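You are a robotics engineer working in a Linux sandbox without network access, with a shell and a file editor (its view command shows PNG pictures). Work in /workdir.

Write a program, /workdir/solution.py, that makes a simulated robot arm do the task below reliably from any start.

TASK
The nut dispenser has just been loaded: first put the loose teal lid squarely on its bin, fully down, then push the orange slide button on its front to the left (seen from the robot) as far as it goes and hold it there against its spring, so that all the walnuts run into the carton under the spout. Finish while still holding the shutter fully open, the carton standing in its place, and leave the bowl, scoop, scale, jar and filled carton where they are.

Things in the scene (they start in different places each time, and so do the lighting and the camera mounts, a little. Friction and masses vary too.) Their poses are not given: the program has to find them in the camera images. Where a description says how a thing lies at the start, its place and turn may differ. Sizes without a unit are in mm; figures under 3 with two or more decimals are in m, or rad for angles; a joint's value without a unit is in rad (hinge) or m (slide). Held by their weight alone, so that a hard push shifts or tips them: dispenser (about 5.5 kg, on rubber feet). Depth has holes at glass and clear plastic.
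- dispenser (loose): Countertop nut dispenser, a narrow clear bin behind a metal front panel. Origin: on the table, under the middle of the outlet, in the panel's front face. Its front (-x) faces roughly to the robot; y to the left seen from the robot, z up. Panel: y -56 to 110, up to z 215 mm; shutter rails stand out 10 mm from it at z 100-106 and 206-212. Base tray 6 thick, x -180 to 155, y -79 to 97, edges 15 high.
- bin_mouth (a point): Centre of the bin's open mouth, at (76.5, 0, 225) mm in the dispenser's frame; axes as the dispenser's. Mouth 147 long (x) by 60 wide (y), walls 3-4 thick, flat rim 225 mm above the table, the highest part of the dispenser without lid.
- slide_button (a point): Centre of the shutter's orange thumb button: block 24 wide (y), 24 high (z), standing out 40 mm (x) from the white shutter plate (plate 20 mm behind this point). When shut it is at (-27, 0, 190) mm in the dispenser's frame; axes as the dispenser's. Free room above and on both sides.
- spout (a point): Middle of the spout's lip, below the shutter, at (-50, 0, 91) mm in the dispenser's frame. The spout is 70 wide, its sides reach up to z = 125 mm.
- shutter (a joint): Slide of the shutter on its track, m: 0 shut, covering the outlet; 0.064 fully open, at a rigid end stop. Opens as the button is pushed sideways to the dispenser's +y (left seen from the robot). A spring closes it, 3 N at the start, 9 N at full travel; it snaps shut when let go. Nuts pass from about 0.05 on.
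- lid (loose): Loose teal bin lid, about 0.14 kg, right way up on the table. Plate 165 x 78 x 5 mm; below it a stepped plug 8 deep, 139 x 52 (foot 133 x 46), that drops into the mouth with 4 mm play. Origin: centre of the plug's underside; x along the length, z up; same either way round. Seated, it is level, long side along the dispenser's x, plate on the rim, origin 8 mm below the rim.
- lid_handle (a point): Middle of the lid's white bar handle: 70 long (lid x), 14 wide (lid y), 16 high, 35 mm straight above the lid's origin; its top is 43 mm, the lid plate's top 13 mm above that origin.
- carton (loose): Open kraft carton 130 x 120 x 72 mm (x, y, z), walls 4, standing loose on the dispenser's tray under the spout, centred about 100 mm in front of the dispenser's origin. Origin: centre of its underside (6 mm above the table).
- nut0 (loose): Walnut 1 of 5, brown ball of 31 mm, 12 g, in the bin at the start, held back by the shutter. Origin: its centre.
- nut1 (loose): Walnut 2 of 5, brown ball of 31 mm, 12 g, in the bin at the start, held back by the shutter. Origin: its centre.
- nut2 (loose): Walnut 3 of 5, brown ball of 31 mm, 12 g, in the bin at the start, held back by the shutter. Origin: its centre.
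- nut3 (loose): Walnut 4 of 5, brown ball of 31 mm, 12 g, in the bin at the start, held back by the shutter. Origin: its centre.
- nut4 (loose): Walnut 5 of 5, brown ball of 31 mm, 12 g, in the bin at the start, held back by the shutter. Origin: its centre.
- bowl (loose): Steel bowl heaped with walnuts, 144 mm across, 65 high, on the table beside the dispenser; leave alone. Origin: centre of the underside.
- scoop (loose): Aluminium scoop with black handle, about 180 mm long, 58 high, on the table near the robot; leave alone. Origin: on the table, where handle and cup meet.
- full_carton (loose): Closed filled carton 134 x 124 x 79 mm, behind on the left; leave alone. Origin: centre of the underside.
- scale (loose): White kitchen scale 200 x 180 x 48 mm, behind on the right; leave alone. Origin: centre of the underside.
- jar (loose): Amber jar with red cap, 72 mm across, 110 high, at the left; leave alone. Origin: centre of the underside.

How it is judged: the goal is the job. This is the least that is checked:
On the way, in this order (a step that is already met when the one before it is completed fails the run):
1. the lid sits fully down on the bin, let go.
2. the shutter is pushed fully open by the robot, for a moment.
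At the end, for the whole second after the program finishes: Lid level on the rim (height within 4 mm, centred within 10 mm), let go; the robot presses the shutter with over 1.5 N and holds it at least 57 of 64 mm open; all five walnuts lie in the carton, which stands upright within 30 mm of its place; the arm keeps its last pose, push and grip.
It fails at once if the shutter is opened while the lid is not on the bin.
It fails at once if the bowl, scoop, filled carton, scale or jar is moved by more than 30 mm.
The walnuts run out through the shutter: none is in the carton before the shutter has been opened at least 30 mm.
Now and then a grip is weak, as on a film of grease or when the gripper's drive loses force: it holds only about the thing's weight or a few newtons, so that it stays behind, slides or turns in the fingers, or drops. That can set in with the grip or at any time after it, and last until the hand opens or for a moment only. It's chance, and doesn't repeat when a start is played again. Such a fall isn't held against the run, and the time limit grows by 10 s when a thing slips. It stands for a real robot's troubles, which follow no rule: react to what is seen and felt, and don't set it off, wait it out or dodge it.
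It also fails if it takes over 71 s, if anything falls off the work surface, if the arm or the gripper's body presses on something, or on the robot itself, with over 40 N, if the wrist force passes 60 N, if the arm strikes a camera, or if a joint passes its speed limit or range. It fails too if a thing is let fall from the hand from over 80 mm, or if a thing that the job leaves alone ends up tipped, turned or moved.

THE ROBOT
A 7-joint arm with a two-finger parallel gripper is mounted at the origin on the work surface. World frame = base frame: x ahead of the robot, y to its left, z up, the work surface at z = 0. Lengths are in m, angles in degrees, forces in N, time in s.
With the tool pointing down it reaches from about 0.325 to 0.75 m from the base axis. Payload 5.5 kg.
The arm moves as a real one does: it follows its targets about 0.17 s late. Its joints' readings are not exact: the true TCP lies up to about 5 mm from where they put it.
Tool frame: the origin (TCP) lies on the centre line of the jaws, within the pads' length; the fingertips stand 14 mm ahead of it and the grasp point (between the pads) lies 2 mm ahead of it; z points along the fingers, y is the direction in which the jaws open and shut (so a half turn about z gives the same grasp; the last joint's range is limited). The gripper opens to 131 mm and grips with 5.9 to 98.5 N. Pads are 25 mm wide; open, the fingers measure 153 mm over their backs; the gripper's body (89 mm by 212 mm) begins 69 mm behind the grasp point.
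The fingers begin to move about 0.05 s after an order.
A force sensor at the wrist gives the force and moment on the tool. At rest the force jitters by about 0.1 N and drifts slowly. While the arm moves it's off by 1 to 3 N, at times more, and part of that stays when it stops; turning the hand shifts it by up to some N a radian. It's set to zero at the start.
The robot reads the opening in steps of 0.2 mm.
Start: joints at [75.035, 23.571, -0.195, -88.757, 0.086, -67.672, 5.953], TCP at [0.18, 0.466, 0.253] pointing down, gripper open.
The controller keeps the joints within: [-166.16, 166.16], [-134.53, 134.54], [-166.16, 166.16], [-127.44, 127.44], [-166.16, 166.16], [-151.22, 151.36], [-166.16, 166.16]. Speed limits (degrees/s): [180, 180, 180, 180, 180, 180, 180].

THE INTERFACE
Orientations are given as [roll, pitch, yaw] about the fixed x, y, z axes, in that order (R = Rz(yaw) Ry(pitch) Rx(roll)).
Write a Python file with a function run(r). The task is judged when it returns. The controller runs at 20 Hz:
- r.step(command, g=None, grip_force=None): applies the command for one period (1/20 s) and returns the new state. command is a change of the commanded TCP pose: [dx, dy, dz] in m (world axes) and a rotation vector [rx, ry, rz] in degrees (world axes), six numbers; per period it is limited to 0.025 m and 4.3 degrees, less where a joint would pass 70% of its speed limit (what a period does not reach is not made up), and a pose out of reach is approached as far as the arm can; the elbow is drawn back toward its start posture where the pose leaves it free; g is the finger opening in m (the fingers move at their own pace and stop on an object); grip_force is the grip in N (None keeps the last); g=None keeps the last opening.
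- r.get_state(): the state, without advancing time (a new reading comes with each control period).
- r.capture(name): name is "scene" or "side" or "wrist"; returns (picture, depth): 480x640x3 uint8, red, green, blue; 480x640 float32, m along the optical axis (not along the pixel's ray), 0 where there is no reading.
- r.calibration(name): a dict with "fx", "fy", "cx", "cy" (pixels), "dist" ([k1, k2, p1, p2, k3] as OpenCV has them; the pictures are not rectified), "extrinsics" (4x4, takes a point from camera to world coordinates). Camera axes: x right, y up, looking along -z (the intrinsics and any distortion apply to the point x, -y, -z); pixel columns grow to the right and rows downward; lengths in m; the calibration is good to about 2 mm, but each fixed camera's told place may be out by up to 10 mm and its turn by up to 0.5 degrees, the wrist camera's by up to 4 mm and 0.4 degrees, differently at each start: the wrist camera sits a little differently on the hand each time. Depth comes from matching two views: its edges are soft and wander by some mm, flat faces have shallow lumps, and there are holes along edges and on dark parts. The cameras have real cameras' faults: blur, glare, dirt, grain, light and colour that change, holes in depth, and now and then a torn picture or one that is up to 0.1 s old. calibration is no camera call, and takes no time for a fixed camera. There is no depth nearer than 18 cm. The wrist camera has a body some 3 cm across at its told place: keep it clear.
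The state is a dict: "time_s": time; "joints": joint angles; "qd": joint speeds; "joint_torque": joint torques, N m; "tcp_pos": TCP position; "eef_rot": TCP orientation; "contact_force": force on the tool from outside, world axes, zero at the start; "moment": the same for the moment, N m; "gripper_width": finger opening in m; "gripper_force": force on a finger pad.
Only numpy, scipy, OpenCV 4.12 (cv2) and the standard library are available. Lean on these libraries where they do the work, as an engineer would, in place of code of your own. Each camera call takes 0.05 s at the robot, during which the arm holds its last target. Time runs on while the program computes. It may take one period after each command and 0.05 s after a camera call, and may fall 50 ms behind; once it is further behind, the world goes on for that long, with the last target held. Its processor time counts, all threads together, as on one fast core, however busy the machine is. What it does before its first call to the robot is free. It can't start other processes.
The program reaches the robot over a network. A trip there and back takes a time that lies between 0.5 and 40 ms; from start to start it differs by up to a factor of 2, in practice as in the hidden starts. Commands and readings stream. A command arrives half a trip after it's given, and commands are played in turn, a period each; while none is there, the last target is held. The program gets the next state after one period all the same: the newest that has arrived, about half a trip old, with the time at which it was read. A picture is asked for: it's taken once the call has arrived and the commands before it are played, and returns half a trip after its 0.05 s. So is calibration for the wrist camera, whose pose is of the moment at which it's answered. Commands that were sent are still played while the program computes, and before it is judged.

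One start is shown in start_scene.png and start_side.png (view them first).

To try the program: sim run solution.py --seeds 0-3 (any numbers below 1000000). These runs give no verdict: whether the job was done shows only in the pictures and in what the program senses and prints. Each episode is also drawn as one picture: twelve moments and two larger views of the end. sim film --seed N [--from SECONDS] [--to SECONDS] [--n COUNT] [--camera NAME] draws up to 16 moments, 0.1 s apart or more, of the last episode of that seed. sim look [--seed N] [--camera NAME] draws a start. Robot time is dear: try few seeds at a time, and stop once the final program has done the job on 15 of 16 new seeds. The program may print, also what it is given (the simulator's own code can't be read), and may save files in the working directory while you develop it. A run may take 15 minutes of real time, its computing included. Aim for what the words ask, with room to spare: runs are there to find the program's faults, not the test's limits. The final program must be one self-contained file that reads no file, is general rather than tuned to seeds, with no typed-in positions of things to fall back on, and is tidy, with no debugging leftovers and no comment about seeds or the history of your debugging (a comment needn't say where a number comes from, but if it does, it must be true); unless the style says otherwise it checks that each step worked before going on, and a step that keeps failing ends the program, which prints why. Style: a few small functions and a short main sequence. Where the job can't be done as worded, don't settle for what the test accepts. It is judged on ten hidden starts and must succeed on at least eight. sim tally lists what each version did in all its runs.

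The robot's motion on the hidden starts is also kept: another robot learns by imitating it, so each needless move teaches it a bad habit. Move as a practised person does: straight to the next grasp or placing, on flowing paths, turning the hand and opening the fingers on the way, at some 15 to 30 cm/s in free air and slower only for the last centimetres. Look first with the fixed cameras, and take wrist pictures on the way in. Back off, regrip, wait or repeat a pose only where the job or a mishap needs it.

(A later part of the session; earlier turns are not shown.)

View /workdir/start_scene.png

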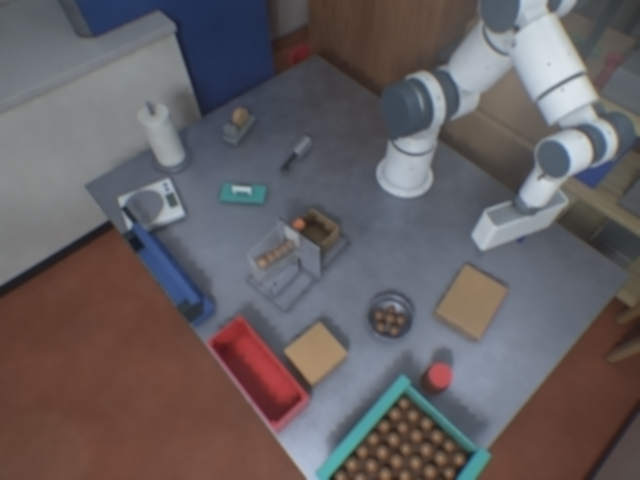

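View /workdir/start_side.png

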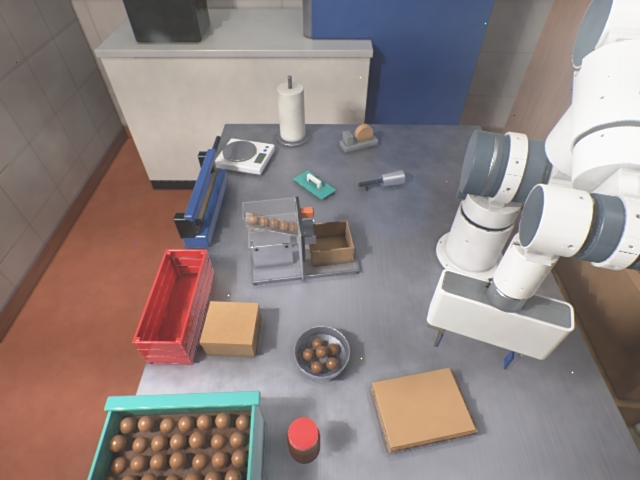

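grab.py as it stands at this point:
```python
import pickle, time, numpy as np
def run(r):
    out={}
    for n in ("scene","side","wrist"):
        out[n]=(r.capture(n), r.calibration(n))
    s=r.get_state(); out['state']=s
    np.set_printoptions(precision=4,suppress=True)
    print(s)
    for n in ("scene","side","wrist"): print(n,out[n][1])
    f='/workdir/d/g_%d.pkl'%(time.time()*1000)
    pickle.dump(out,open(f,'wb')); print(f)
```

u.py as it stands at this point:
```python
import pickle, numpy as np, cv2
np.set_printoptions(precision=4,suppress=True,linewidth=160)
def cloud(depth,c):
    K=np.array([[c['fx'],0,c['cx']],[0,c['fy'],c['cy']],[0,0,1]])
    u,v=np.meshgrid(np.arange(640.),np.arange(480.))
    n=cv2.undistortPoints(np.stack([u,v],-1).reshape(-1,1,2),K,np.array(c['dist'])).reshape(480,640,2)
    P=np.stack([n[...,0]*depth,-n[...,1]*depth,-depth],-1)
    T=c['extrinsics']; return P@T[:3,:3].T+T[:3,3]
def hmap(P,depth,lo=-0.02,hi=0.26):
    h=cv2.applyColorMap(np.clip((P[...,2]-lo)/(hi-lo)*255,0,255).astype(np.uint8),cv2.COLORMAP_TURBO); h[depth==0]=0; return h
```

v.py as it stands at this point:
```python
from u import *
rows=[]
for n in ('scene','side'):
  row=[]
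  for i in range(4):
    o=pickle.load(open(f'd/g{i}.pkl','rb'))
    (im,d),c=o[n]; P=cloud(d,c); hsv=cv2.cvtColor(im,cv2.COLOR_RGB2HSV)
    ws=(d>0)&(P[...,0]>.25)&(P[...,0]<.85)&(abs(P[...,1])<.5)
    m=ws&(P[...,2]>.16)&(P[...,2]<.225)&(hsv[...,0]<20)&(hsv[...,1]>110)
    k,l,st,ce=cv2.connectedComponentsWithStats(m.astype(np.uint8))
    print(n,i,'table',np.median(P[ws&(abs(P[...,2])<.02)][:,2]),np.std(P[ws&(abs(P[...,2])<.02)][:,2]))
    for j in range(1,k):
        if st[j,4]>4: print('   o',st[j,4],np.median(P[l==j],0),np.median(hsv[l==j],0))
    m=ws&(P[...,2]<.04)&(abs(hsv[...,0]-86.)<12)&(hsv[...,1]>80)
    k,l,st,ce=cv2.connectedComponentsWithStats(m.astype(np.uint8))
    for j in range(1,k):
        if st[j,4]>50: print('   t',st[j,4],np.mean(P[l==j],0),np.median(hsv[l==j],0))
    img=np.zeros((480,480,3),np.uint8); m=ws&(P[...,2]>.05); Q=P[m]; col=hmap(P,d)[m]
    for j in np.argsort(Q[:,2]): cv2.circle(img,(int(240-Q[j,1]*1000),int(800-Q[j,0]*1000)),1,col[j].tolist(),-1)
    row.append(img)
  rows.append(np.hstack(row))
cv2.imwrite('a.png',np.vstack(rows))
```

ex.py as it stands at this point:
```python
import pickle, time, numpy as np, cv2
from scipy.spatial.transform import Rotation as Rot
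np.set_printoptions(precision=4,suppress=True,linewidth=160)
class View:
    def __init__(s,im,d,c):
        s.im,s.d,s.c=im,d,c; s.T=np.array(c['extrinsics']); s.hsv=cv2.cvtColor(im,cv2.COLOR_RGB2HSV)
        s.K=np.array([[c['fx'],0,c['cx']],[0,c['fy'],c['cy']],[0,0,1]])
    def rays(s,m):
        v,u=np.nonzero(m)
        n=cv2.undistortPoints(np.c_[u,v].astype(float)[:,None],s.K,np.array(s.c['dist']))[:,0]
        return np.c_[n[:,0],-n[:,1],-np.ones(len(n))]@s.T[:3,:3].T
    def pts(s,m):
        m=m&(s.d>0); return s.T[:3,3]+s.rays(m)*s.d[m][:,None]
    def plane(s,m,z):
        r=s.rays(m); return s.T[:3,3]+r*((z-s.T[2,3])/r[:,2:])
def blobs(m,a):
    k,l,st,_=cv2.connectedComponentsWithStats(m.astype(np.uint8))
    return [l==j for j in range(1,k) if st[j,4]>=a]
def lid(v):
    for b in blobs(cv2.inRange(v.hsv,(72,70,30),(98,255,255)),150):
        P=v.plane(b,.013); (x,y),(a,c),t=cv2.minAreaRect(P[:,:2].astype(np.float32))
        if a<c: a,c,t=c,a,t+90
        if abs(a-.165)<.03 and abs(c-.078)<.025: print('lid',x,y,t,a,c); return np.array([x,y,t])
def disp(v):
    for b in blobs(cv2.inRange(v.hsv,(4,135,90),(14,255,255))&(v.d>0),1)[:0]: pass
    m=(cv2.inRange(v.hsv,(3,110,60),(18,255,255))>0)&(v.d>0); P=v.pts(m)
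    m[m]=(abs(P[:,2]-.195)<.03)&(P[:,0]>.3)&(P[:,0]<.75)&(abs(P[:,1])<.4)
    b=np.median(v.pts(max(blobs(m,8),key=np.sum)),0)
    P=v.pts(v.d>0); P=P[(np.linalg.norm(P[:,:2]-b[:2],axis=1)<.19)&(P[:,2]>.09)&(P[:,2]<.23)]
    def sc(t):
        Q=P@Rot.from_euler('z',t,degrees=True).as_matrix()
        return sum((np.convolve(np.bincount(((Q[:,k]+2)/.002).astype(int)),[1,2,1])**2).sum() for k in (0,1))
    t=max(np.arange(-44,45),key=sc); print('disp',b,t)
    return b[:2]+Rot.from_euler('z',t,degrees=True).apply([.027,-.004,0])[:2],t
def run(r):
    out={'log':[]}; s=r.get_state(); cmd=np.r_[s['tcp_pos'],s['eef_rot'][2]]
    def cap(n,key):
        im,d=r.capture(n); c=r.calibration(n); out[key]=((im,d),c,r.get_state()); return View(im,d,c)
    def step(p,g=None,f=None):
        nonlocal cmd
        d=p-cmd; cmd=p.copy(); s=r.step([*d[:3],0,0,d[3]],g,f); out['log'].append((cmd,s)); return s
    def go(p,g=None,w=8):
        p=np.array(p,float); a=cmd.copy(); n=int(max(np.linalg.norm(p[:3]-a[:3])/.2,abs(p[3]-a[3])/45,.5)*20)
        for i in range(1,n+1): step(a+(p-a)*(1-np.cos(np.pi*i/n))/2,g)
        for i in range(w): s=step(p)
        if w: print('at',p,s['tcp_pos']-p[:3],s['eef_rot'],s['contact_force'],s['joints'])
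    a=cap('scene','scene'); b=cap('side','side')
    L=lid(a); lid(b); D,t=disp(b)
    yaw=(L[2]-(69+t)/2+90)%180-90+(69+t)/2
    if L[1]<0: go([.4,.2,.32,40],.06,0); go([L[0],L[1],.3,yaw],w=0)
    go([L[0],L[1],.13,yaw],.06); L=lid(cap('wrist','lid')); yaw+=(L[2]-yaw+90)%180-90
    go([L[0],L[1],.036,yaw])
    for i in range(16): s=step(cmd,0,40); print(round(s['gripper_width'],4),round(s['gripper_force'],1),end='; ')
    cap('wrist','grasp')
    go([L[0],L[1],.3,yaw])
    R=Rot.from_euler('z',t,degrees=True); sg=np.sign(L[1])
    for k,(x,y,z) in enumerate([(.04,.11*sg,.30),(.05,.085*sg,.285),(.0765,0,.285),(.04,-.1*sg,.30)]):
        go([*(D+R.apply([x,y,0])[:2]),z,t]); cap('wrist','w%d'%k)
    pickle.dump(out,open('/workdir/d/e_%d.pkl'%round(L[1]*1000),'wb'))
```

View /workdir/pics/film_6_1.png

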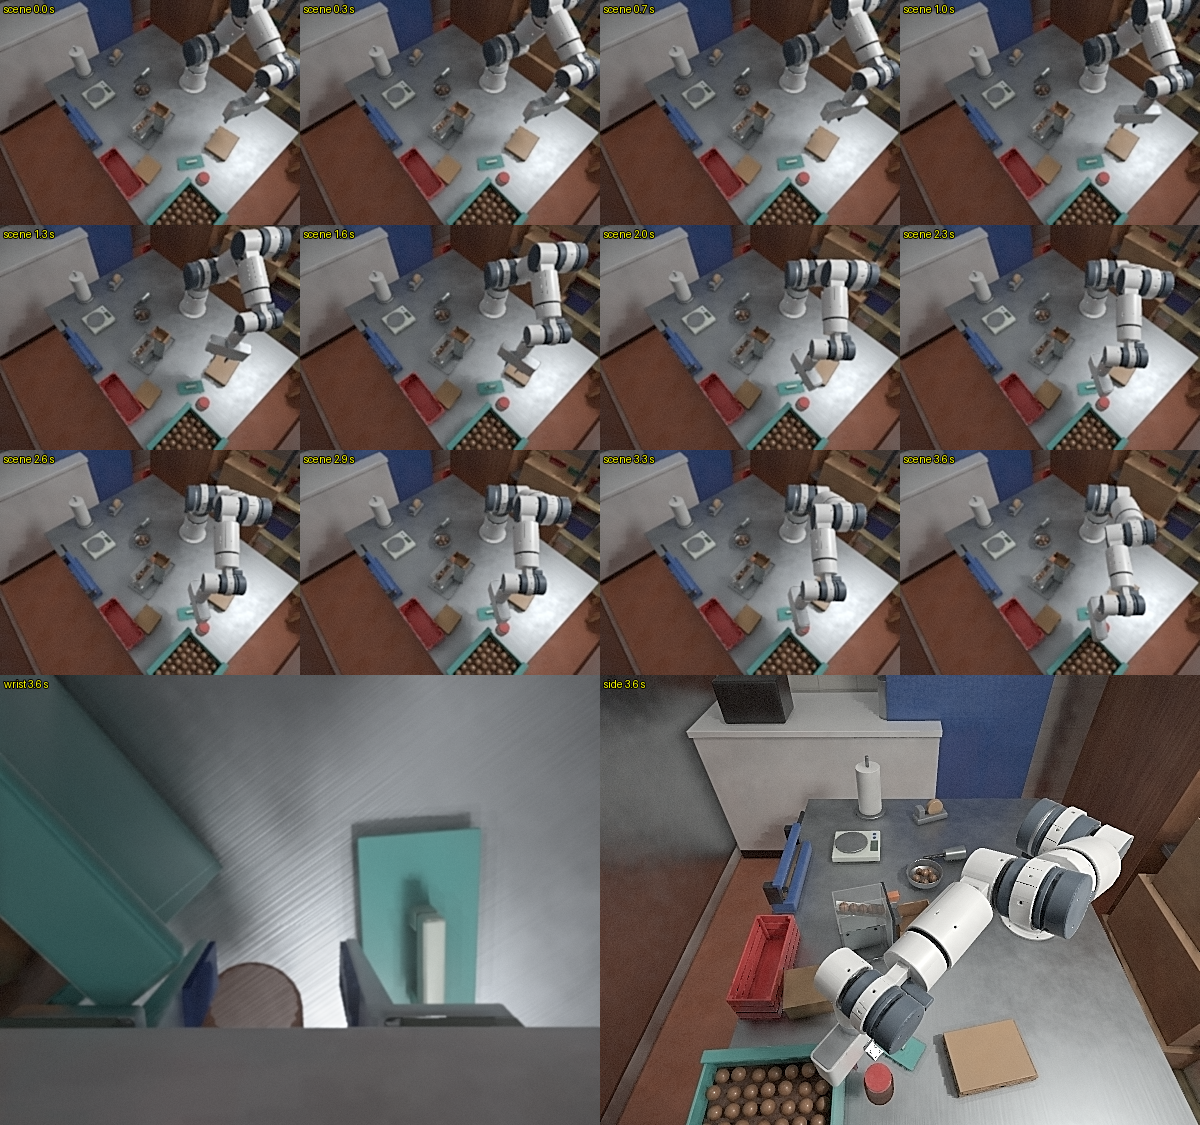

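```bash
cd /workdir; sed -i '/print(s)/d;/print(n,out/d' grab.py; sim run grab.py --seeds 4-19 | awk '/^seed [0-9]+: /{s=$2; sub(":","",s)} /pkl/{print "mv",$1,"d/g" s ".pkl"}' | sh
cat > v.py <<'E'
from u import *
t=[]
for i in range(20):
    o=pickle.load(open(f'd/g{i}.pkl','rb')); t.append(o['side'][0][0][90:480,90:490,::-1].copy()); cv2.putText(t[-1],str(i),(5,25),0,1,(0,255,255),2)
    for n in ('scene','side'):
        (im,d),c=o[n]; P=cloud(d,c); hsv=cv2.cvtColor(im,cv2.COLOR_RGB2HSV)
        ws=(d>0)&(P[...,0]>.15)&(P[...,0]<.85)&(abs(P[...,1])<.75)
        m=ws&(P[...,2]<.04)&(abs(hsv[...,0]-86.)<12)&(hsv[...,1]>80)
        k,l,st,ce=cv2.connectedComponentsWithStats(m.astype(np.uint8)); j=1+np.argmax(st[1:,4])
        (x,y),(a,b),th=cv2.minAreaRect(P[l==j][:,:2].astype(np.float32))
        if a<b:a,b,th=b,a,th+90
        R=np.array([[np.cos(np.radians(th)),-np.sin(np.radians(th))],[np.sin(np.radians(th)),np.cos(np.radians(th))]])
        Q=P[ws&(P[...,2]>.09)&(P[...,2]<.24)]; q=(Q[:,:2]-[x,y])@R; e=np.linalg.norm(np.maximum(abs(q)-[.0445,.106],0),axis=1); k=np.argsort(e)[8]
        print(i,n,np.array([x,y,th,a,b]),np.median(hsv[l==j],0),'clear',e[k].round(3),q[k],Q[k,2].round(3))
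cv2.imwrite('a.png',np.vstack([np.hstack(t[i:i+5]) for i in range(0,20,5)]))
E
python3 v.py
```

View /workdir/a.png

```text
0 scene [ 0.5283  0.2599 12.134   0.1748  0.0814] [ 89. 109. 151.] clear 0.062 [ 0.027 -0.168] 0.194
0 side [ 0.5343  0.2595 12.9129  0.1637  0.0811] [ 88. 115. 154.] clear 0.059 [ 0.0188 -0.1651] 0.201
1 scene [  0.5031   0.4628 147.9033   0.1695   0.0803] [ 90. 103. 145.] clear 0.0 [ 0.012  -0.1014] 0.107
1 side [  0.4913   0.4562 147.763    0.1618   0.0775] [ 89. 106. 217.] clear 0.0 [ 0.0283 -0.0983] 0.107
2 scene [ 0.3829 -0.388  17.9025  0.1793  0.1162] [ 89. 115. 130.] clear 0.122 [-0.1432 -0.1784] 0.091
2 side [ 0.3963 -0.3964 17.1369  0.1802  0.1274] [ 91. 127. 136.] clear 0.188 [ 0.1058 -0.2836] 0.112
3 scene [  0.3581   0.2843 158.14     0.1693   0.0803] [ 90. 107. 170.] clear 0.121 [ 0.1655 -0.0919] 0.229
3 side [  0.362    0.2865 159.5747   0.1638   0.0771] [ 82. 111. 174.] clear 0.176 [-0.0946 -0.2749] 0.092
4 scene [ 0.428   0.3351 27.1438  0.1558  0.0682] [ 92.  92. 113.] clear 0.089 [0.1308 0.1257] 0.097
4 side [ 0.4327  0.3269 25.7692  0.1635  0.0811] [ 79. 109.  59.] clear 0.094 [0.1326 0.1396] 0.101
5 scene [  0.5167  -0.37   136.4602   0.1646   0.0804] [ 89. 106. 136.] clear 0.19 [-0.0357  0.2955] 0.097
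5 side [  0.5052  -0.3684 137.3419   0.1756   0.0942] [ 89. 114. 183.] clear 0.198 [-0.2395  0.139 ] 0.146
6 scene [ 0.3858 -0.3607 32.5481  0.1696  0.0774] [ 89. 102. 133.] clear 0.156 [-0.1741 -0.1921] 0.091
6 side [ 0.3726 -0.3505 27.5878  0.1723  0.0964] [ 89. 126. 105.] clear 0.151 [-0.1572 -0.2068] 0.093
7 scene [  0.44    -0.3364 170.8594   0.1672   0.0838] [ 91. 105. 109.] clear 0.192 [0.0941 0.2913] 0.094
7 side [  0.4578  -0.3421 170.3891   0.1703   0.0907] [ 87. 121. 211.] clear 0.195 [0.0839 0.2972] 0.094
8 scene [  0.4187  -0.407  158.9333   0.1567   0.0847] [ 93.  94. 160.] clear 0.208 [-0.2478  0.1516] 0.168
8 side [  0.4098  -0.399  145.8897   0.1763   0.0964] [ 90. 117. 132.] clear 0.122 [-0.0575  0.2278] 0.099
9 scene [  0.3663   0.3633 167.7974   0.0697   0.039 ] [ 88.   88.5 160. ] clear 0.103 [-0.0988 -0.1936] 0.103
9 side [ 0.4068  0.4026 17.7672  0.1635  0.0809] [ 89. 111. 170.] clear 0.089 [0.1335 0.1128] 0.098
10 scene [  0.4417   0.3176 170.7057   0.1722   0.0812] [ 91. 108.  84.] clear 0.092 [-0.0384 -0.198 ] 0.099
10 side [  0.44     0.3171 171.593    0.1598   0.0746] [ 88. 100. 122.] clear 0.091 [-0.0594 -0.1962] 0.11
11 scene [  0.4132   0.2195 156.3333   0.1396   0.0556] [ 89.  92. 111.] clear 0.168 [-0.2103  0.1324] 0.123
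11 side [  0.4164   0.2187 170.9091   0.1596   0.0769] [ 88. 101. 168.] clear 0.145 [-0.1733  0.1716] 0.206
12 scene [ 0.3925 -0.3535  9.9588  0.1611  0.0698] [ 91.  92. 146.] clear 0.153 [-0.1055 -0.2467] 0.099
12 side [ 0.3953 -0.3435 10.4763  0.1528  0.0923] [ 87.  93. 161.] clear 0.162 [-0.1181 -0.2499] 0.094
13 scene [  0.3466  -0.3728 168.4285   0.1707   0.0921] [ 91. 110. 140.] clear 0.147 [-0.0041  0.2526] 0.1
13 side [  0.3472  -0.37   172.4172   0.1731   0.1019] [ 89.  124.5 128. ] clear 0.138 [0.0086 0.2444] 0.1
14 scene [ 0.396   0.3284 23.3265  0.1679  0.0809] [ 87. 110. 133.] clear 0.15 [ 0.0449 -0.256 ] 0.132
14 side [ 0.4045  0.3096 24.643   0.1607  0.0779] [ 89. 102. 223.] clear 0.144 [ 0.0487 -0.25  ] 0.14
15 scene [ 0.497  -0.2427 21.2182  0.1674  0.0786] [ 89.  96. 119.] clear 0.263 [0.1715 0.3359] 0.183
15 side [ 0.4456 -0.2668 91.3508  0.0834  0.0452] [ 88. 102. 167.] clear 0.3 [-0.3411  0.148 ] 0.096
16 scene [ 0.3384  0.3008 58.8605  0.0783  0.0536] [89. 86. 99.] clear 0.062 [0.0828 0.1545] 0.237
Traceback (most recent call last):
  File "/workdir/v.py", line 9, in <module>
    k,l,st,ce=cv2.connectedComponentsWithStats(m.astype(np.uint8)); j=1+np.argmax(st[1:,4])
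                                                                        ~~~~~~~~~^^^^^^^^^^
ValueError: attempt to get argmax of an empty sequence
```

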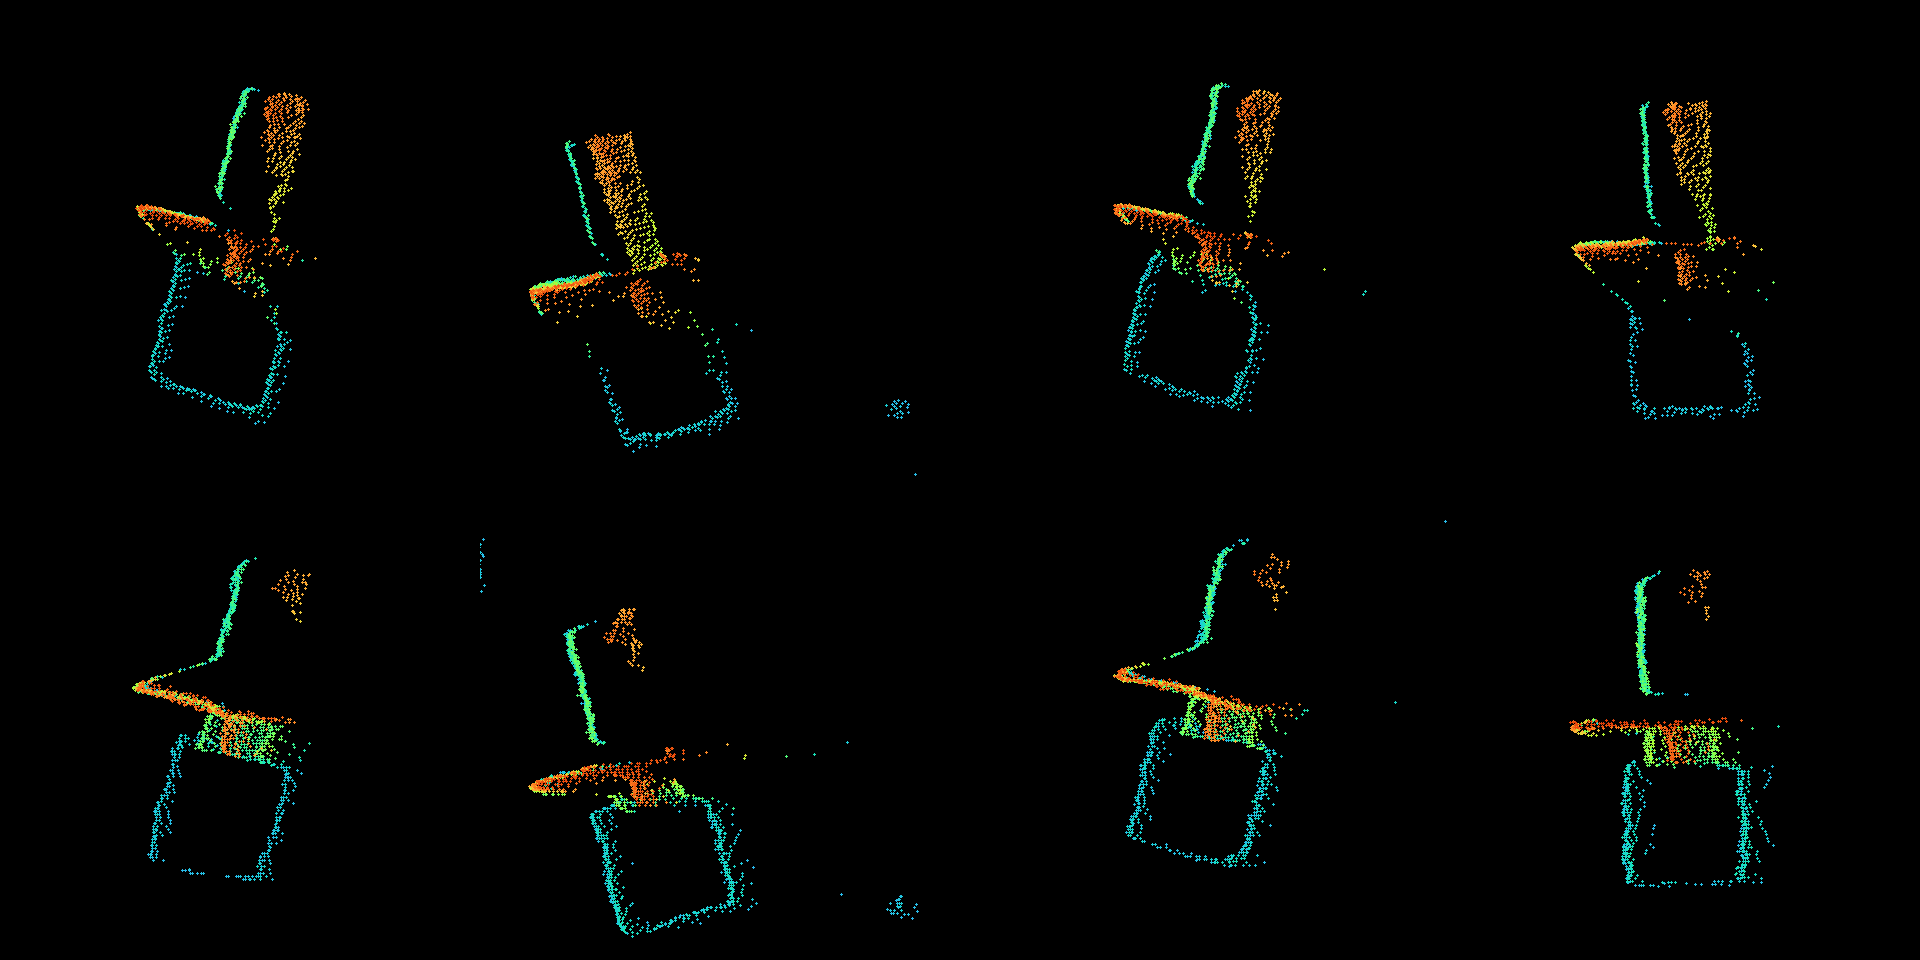

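```bash
cd /workdir; cat > v.py <<'E'
from u import *
for n,f in (('side','a.png'),('scene','b.png')):
  t=[]
  for i in range(20):
    o=pickle.load(open(f'd/g{i}.pkl','rb')); t.append(o[n][0][0][90:480,90:490,::-1].copy()); cv2.putText(t[-1],str(i),(5,25),0,1,(0,255,255),2)
  cv2.imwrite(f,np.vstack([np.hstack(t[i:i+5]) for i in range(0,20,5)]))
E
python3 v.py
```

View /workdir/a.png

View /workdir/b.png

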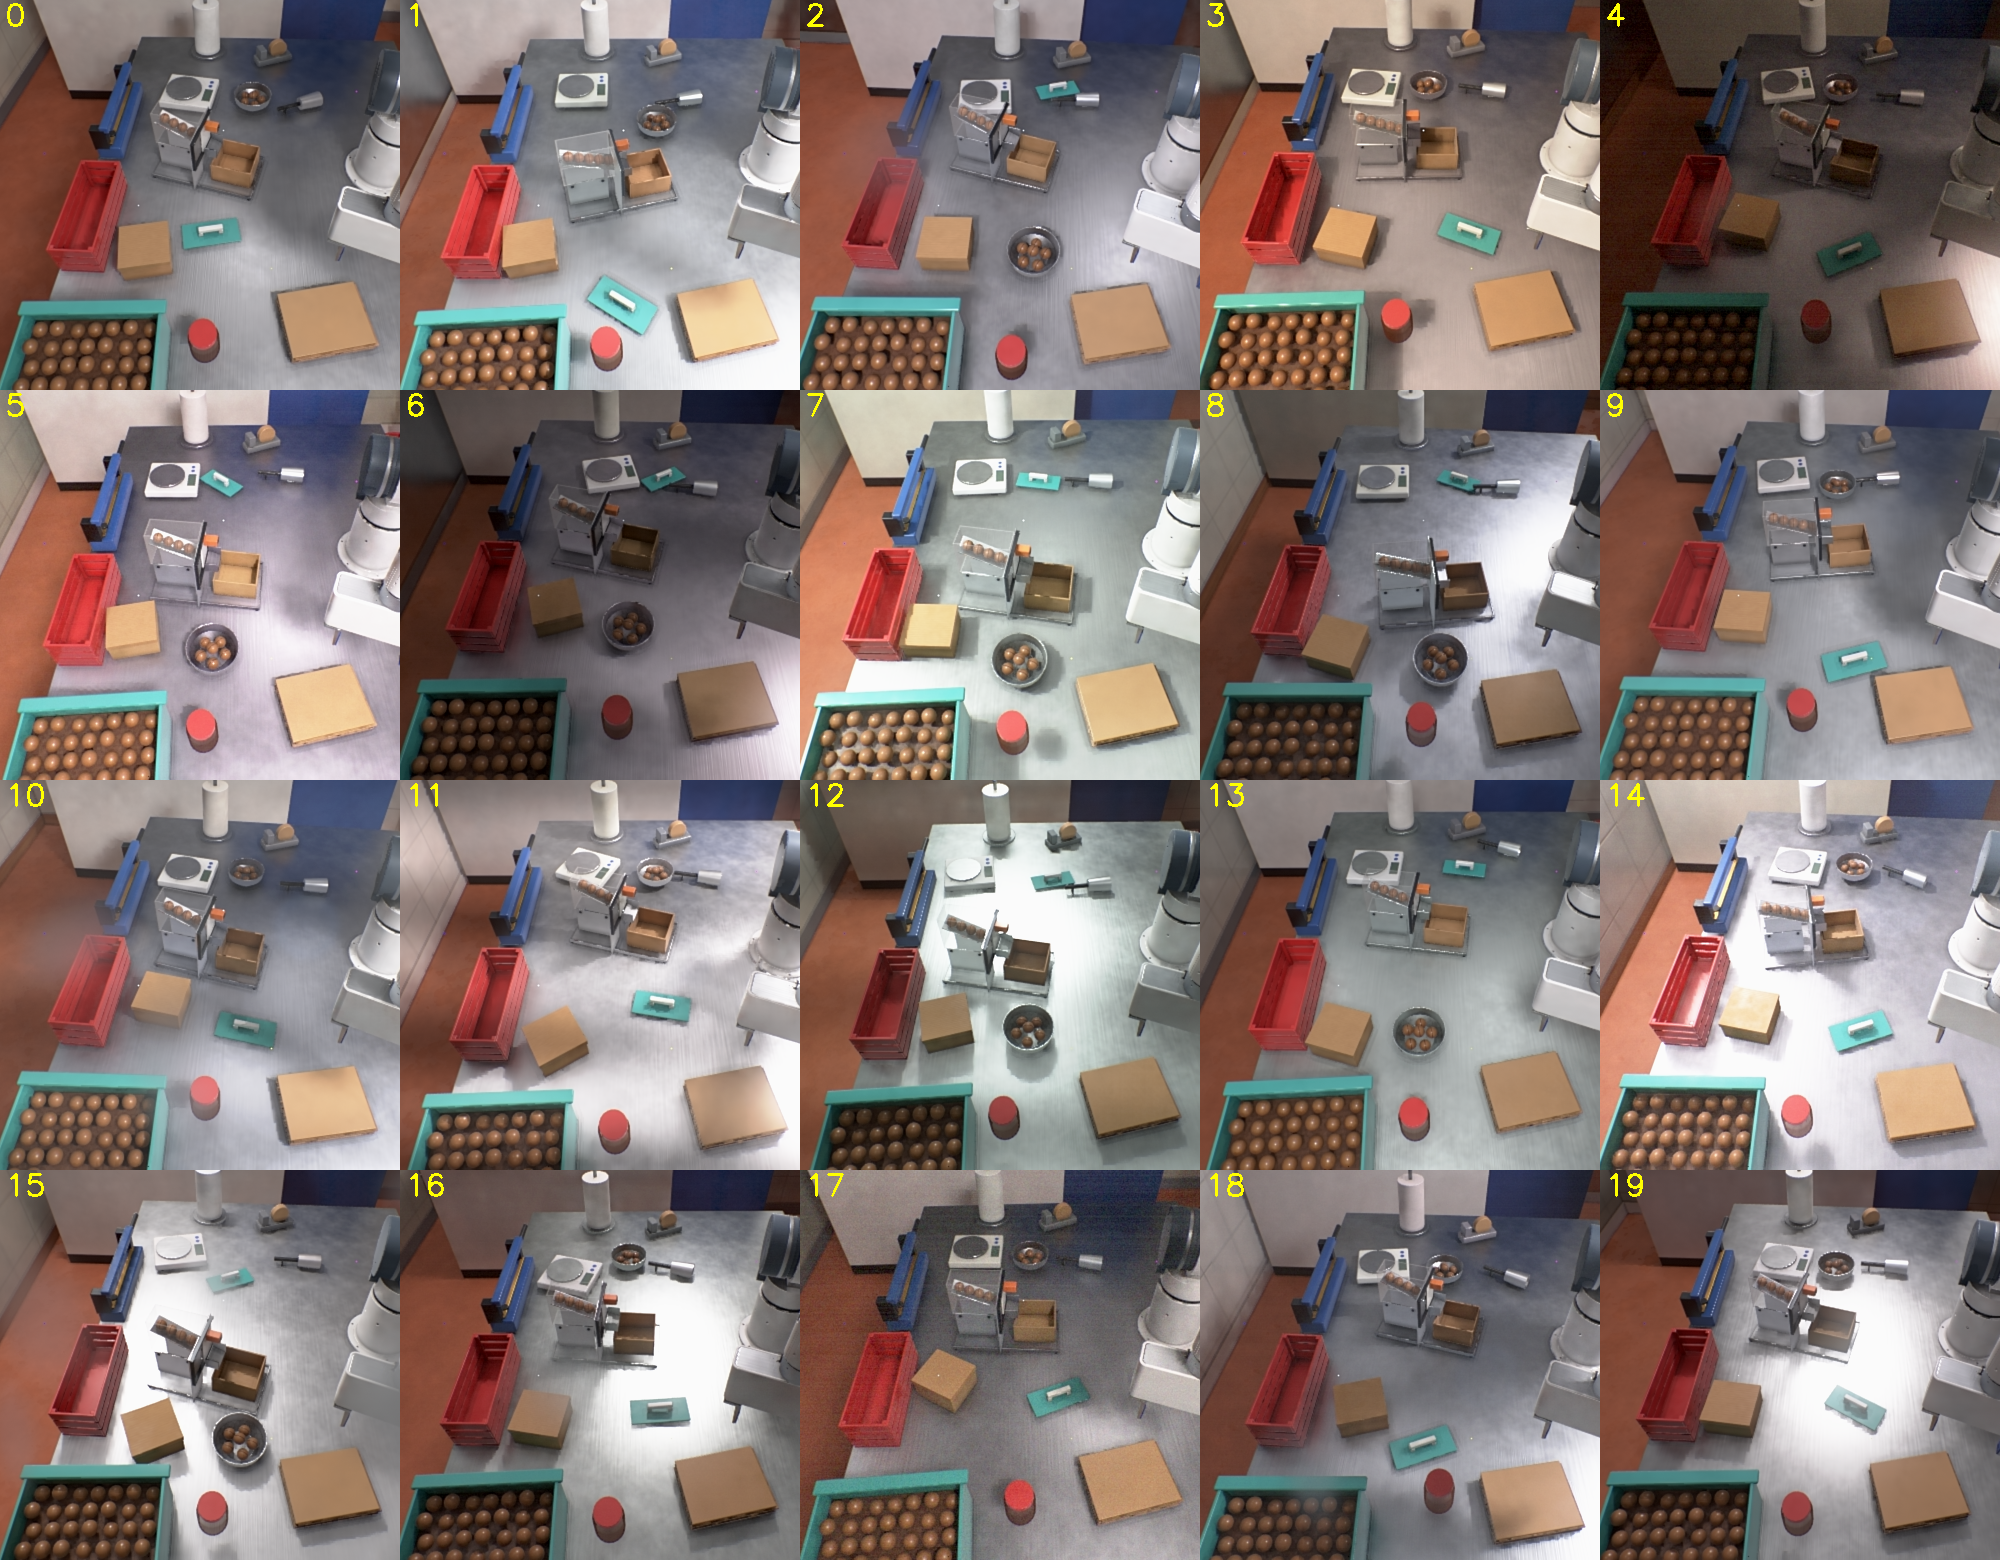

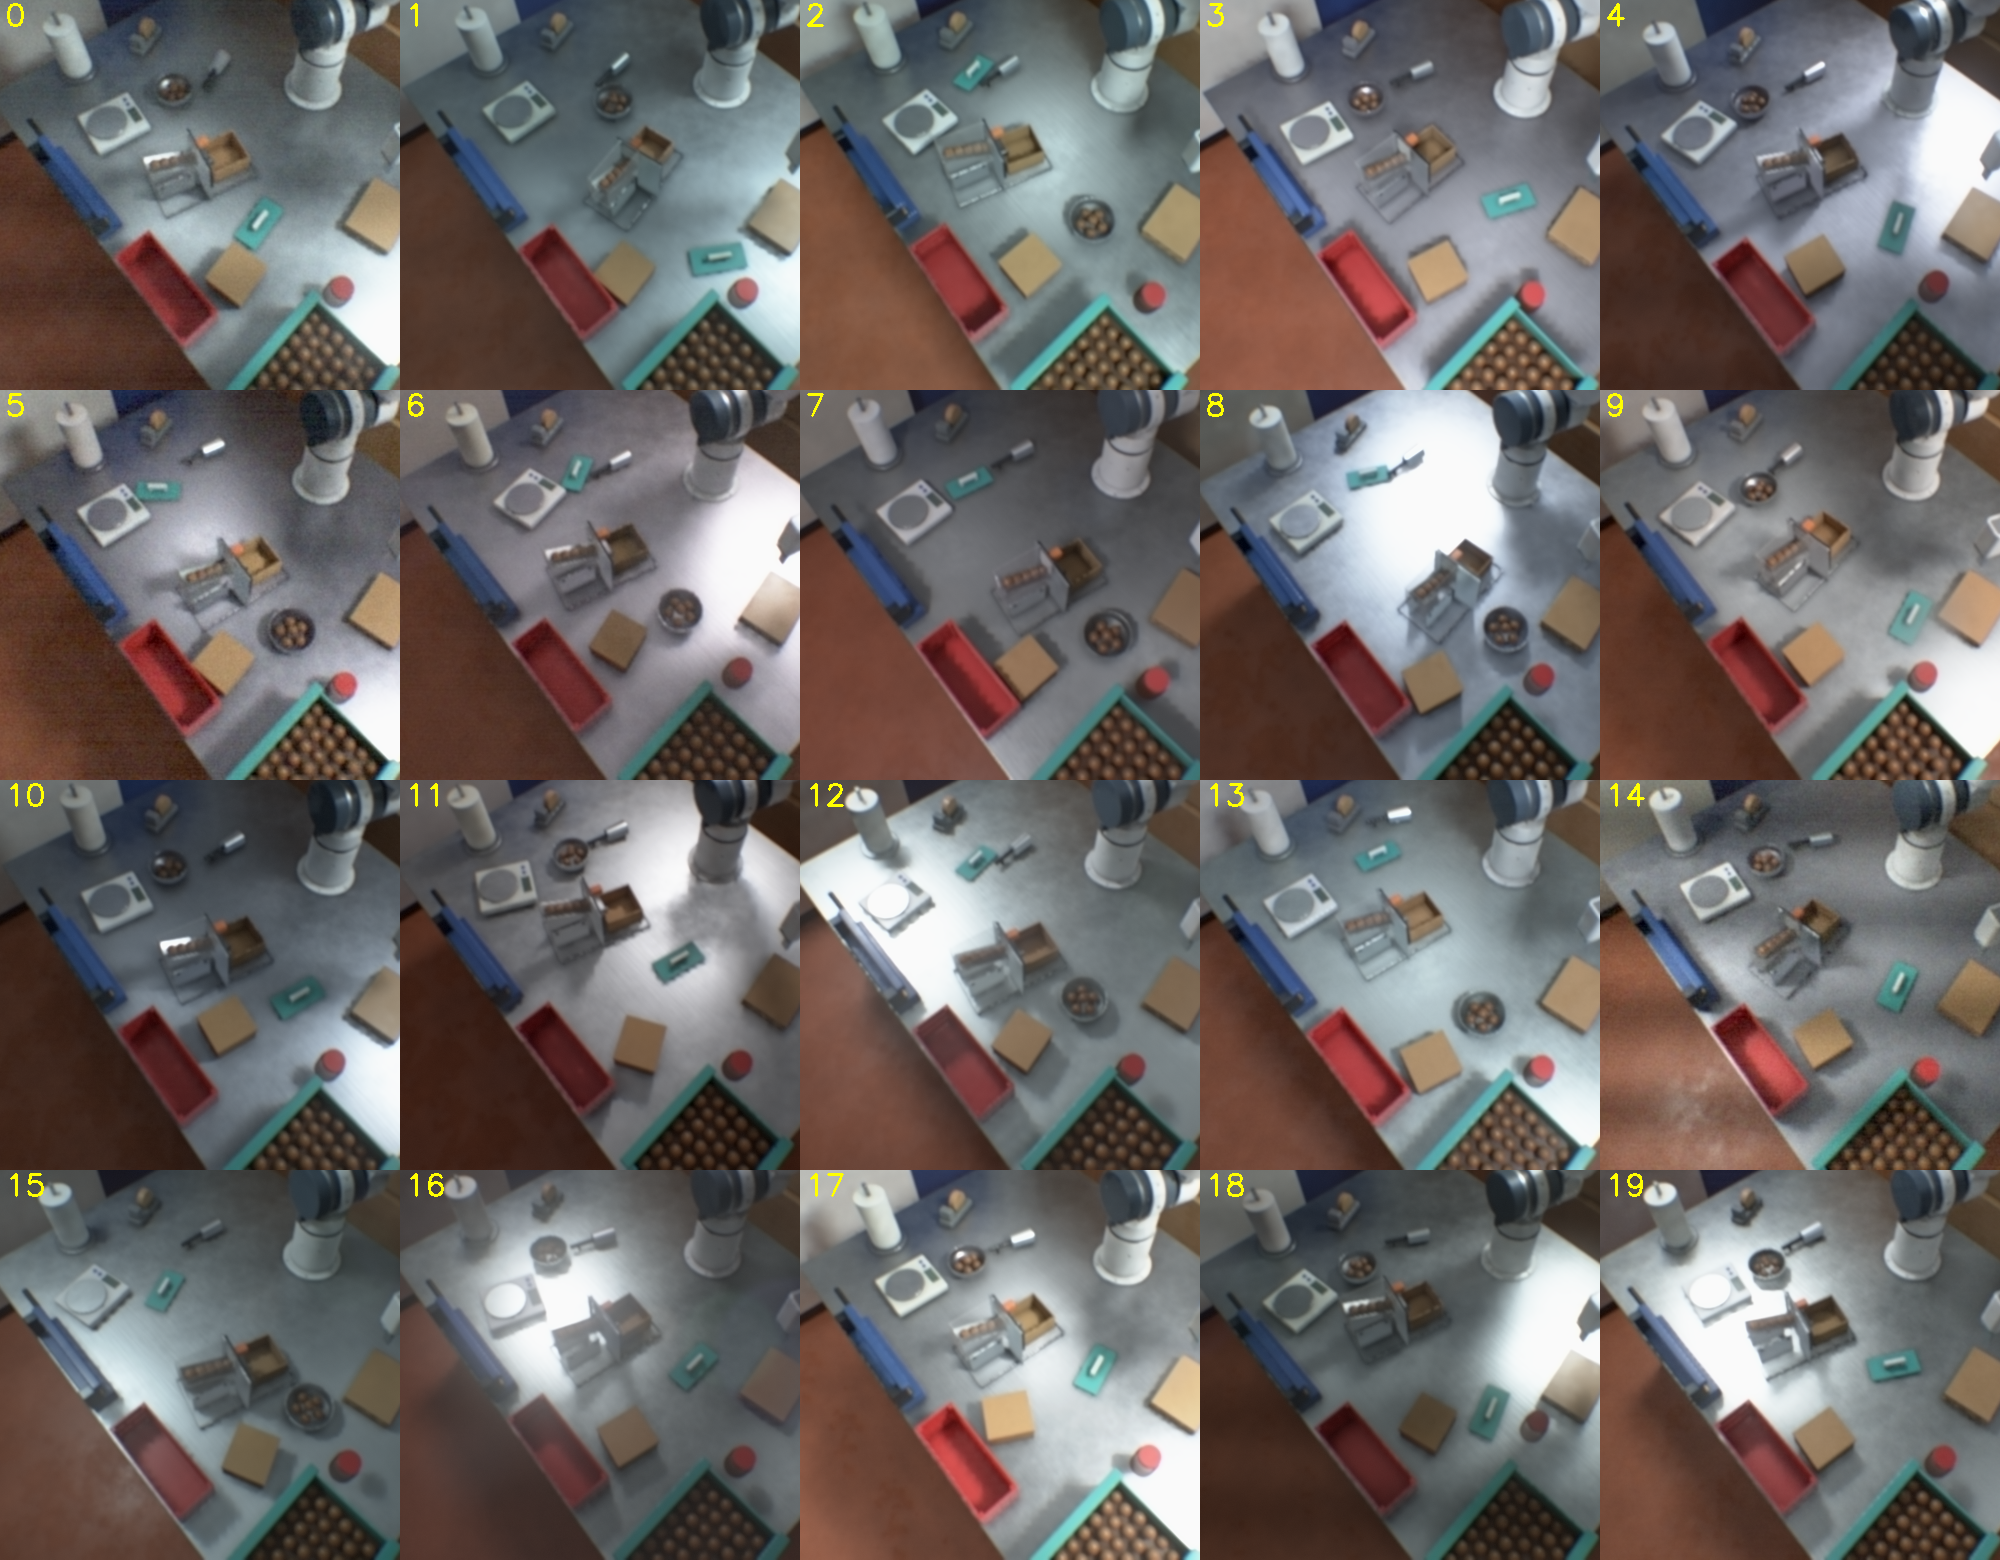

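```bash
cd /workdir; python3 - <<'E'
s=open('ex.py').read()
a=s.index('def lid(v)'); b=s.index('def disp(v)')
s=s[:a]+'''def lid(v):
    f=cv2.GaussianBlur(v.im,(3,3),0).astype(np.float32)+10
    t=(f[...,1]-.75*f[...,0]-.25*f[...,2])/f.max(2); best=(9,None)
    for th in (.07,.1,.14,.19,.25,.32):
        for c in cv2.findContours((t>th).astype(np.uint8),cv2.RETR_EXTERNAL,cv2.CHAIN_APPROX_NONE)[0]:
            if len(c)<50 or cv2.contourArea(c)<250: continue
            m=np.zeros(t.shape,bool); m[c[:,0,1],c[:,0,0]]=1
            if (m&(v.d>0)).sum()<10 or abs(np.median(v.pts(m)[:,2])-.01)>.03: continue
            P=v.plane(m,.013); (x,y),(a,c),an=cv2.minAreaRect(P[:,:2].astype(np.float32))
            if a<c: a,c,an=c,a,an+90
            e=abs(a-.165)+abs(c-.08)
            if e<best[0]: best=(e,np.array([x,y,an]),th)
    print('lid',best); return best[1]
'''+s[b:]
s=s.replace("yaw=(L[2]-(69+t)/2+90)%180-90+(69+t)/2","yaw=(L[2]+90)%180-90").replace("cmd=np.r_[s['tcp_pos'],s['eef_rot'][2]]","cmd=np.r_[s['tcp_pos']+[.002,.003,0],s['eef_rot'][2]]")
open('ex.py','w').write(s)
E
cat > v.py <<'E'
from ex import *
for i in range(20):
    o=pickle.load(open(f'd/g{i}.pkl','rb'));print(i)
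    for n in ('scene','side'):
        v=View(*o[n][0],o[n][1]); lid(v)
    disp(v)
E
python3 v.py
```

```text
0
lid (0.004790122509002695, array([ 0.5341,  0.2613, 11.2062]), 0.25)
lid (0.0018853741884231473, array([ 0.5328,  0.2686, 11.4055]), 0.14)
disp [0.5457 0.0109 0.1874] -17
1
lid (0.004708175659179678, array([  0.5066,   0.4617, 147.1123]), 0.19)
lid (0.002918387651443491, array([  0.4913,   0.4583, 148.284 ]), 0.19)
disp [0.4915 0.0831 0.2007] 15
2
lid (0.018544023036956778, array([ 0.3896, -0.3833, 13.7887]), 0.25)
lid (0.003369114398956305, array([ 0.4015, -0.3882, 17.957 ]), 0.25)
disp [ 0.5613 -0.0138  0.1923] -15
3
lid (0.0013847061991691528, array([  0.3634,   0.287 , 158.638 ]), 0.19)
lid (0.0019163274765014587, array([  0.3622,   0.288 , 158.5542]), 0.19)
disp [0.535  0.007  0.2007] 3
4
lid (0.003281765580177301, array([ 0.4266,  0.333 , 27.2838]), 0.1)
lid (0.001065910756587976, array([ 0.4322,  0.3366, 26.8921]), 0.14)
disp [0.4964 0.0112 0.1886] -16
5
lid (0.002205153107643118, array([  0.5137,  -0.3719, 137.5833]), 0.19)
lid (0.006483455300331106, array([  0.508 ,  -0.3543, 138.7985]), 0.19)
disp [0.5315 0.1136 0.1957] -8
6
lid (0.0032989355921745206, array([ 0.3857, -0.3568, 30.0602]), 0.19)
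lid (0.0011896929144859375, array([ 0.3725, -0.3502, 31.1297]), 0.25)
disp [0.5437 0.0322 0.2048] -14
7
lid (0.004748170375823965, array([  0.4415,  -0.3339, 170.4474]), 0.19)
lid (0.0018678596615791382, array([  0.457 ,  -0.3351, 171.6322]), 0.25)
disp [0.4965 0.1697 0.1985] -10
8
lid (0.005750446617603308, array([  0.4239,  -0.3926, 152.3882]), 0.14)
lid (0.008652306199073798, array([  0.4045,  -0.4033, 155.5179]), 0.19)
disp [0.4644 0.1631 0.2049] 9
9
lid (0.0027079367637634216, array([ 0.4043,  0.3981, 19.9218]), 0.14)
lid (0.0008618244528770386, array([ 0.4078,  0.4092, 19.0717]), 0.14)
disp [0.5149 0.0326 0.1892] -3
10
lid (0.004772984385490411, array([  0.4436,   0.3162, 171.9072]), 0.19)
lid (0.0009573873877525424, array([  0.4403,   0.32  , 171.3947]), 0.14)
disp [0.5464 0.0537 0.1932] -12
11
lid (0.0023472186923027133, array([  0.4032,   0.2087, 169.7243]), 0.1)
lid (0.0030742612481117343, array([  0.4158,   0.2144, 169.7503]), 0.19)
disp [ 0.5167 -0.0677  0.2072] -15
12
lid (0.007746775746345511, array([ 0.3929, -0.3491, 12.569 ]), 0.14)
lid (0.008364814221858988, array([ 0.3937, -0.3501, 13.9898]), 0.19)
disp [0.5684 0.087  0.1992] -13
13
lid (0.012323613166809091, array([  0.3496,  -0.3671, 170.5907]), 0.25)
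lid (0.002751893401145941, array([  0.3477,  -0.3673, 170.6171]), 0.25)
disp [ 0.5049 -0.0413  0.2011] -8
14
lid (0.007831456959247599, array([ 0.3996,  0.3295, 24.3232]), 0.25)
lid (0.0012817522883415283, array([ 0.404 ,  0.3137, 22.6608]), 0.14)
disp [ 0.5505 -0.0035  0.1952] 12
15
lid (0.0012464773654937839, array([ 0.5044, -0.2314, 24.0006]), 0.19)
lid (0.01236381858587264, array([ 0.4997, -0.2367, 28.9545]), 0.07)
disp [0.5378 0.1858 0.1957] -16
16
lid (0.011468407809734335, array([0.3925, 0.2991, 5.3294]), 0.14)
lid (0.004841009974479685, array([0.3924, 0.2812, 3.4557]), 0.07)
disp [0.5238 0.0196 0.201 ] -8
17
lid (0.004567005634307855, array([ 0.3993,  0.2568, 19.5716]), 0.19)
lid (0.002829396128654474, array([ 0.3884,  0.2497, 20.8799]), 0.19)
disp [ 0.5238 -0.0109  0.2022] -6
18
lid (0.0035895454883575345, array([ 0.5163,  0.3813, 21.7673]), 0.14)
lid (0.0023532593250274597, array([ 0.5028,  0.3833, 22.1893]), 0.14)
disp [ 0.4897 -0.0562  0.1936] -15
19
lid (0.006894598603248606, array([  0.3813,   0.2762, 150.4272]), 0.25)
lid (0.012419777810573587, array([  0.3987,   0.2718, 150.9859]), 0.07)
disp [ 0.5474 -0.0052  0.1955] -14
```

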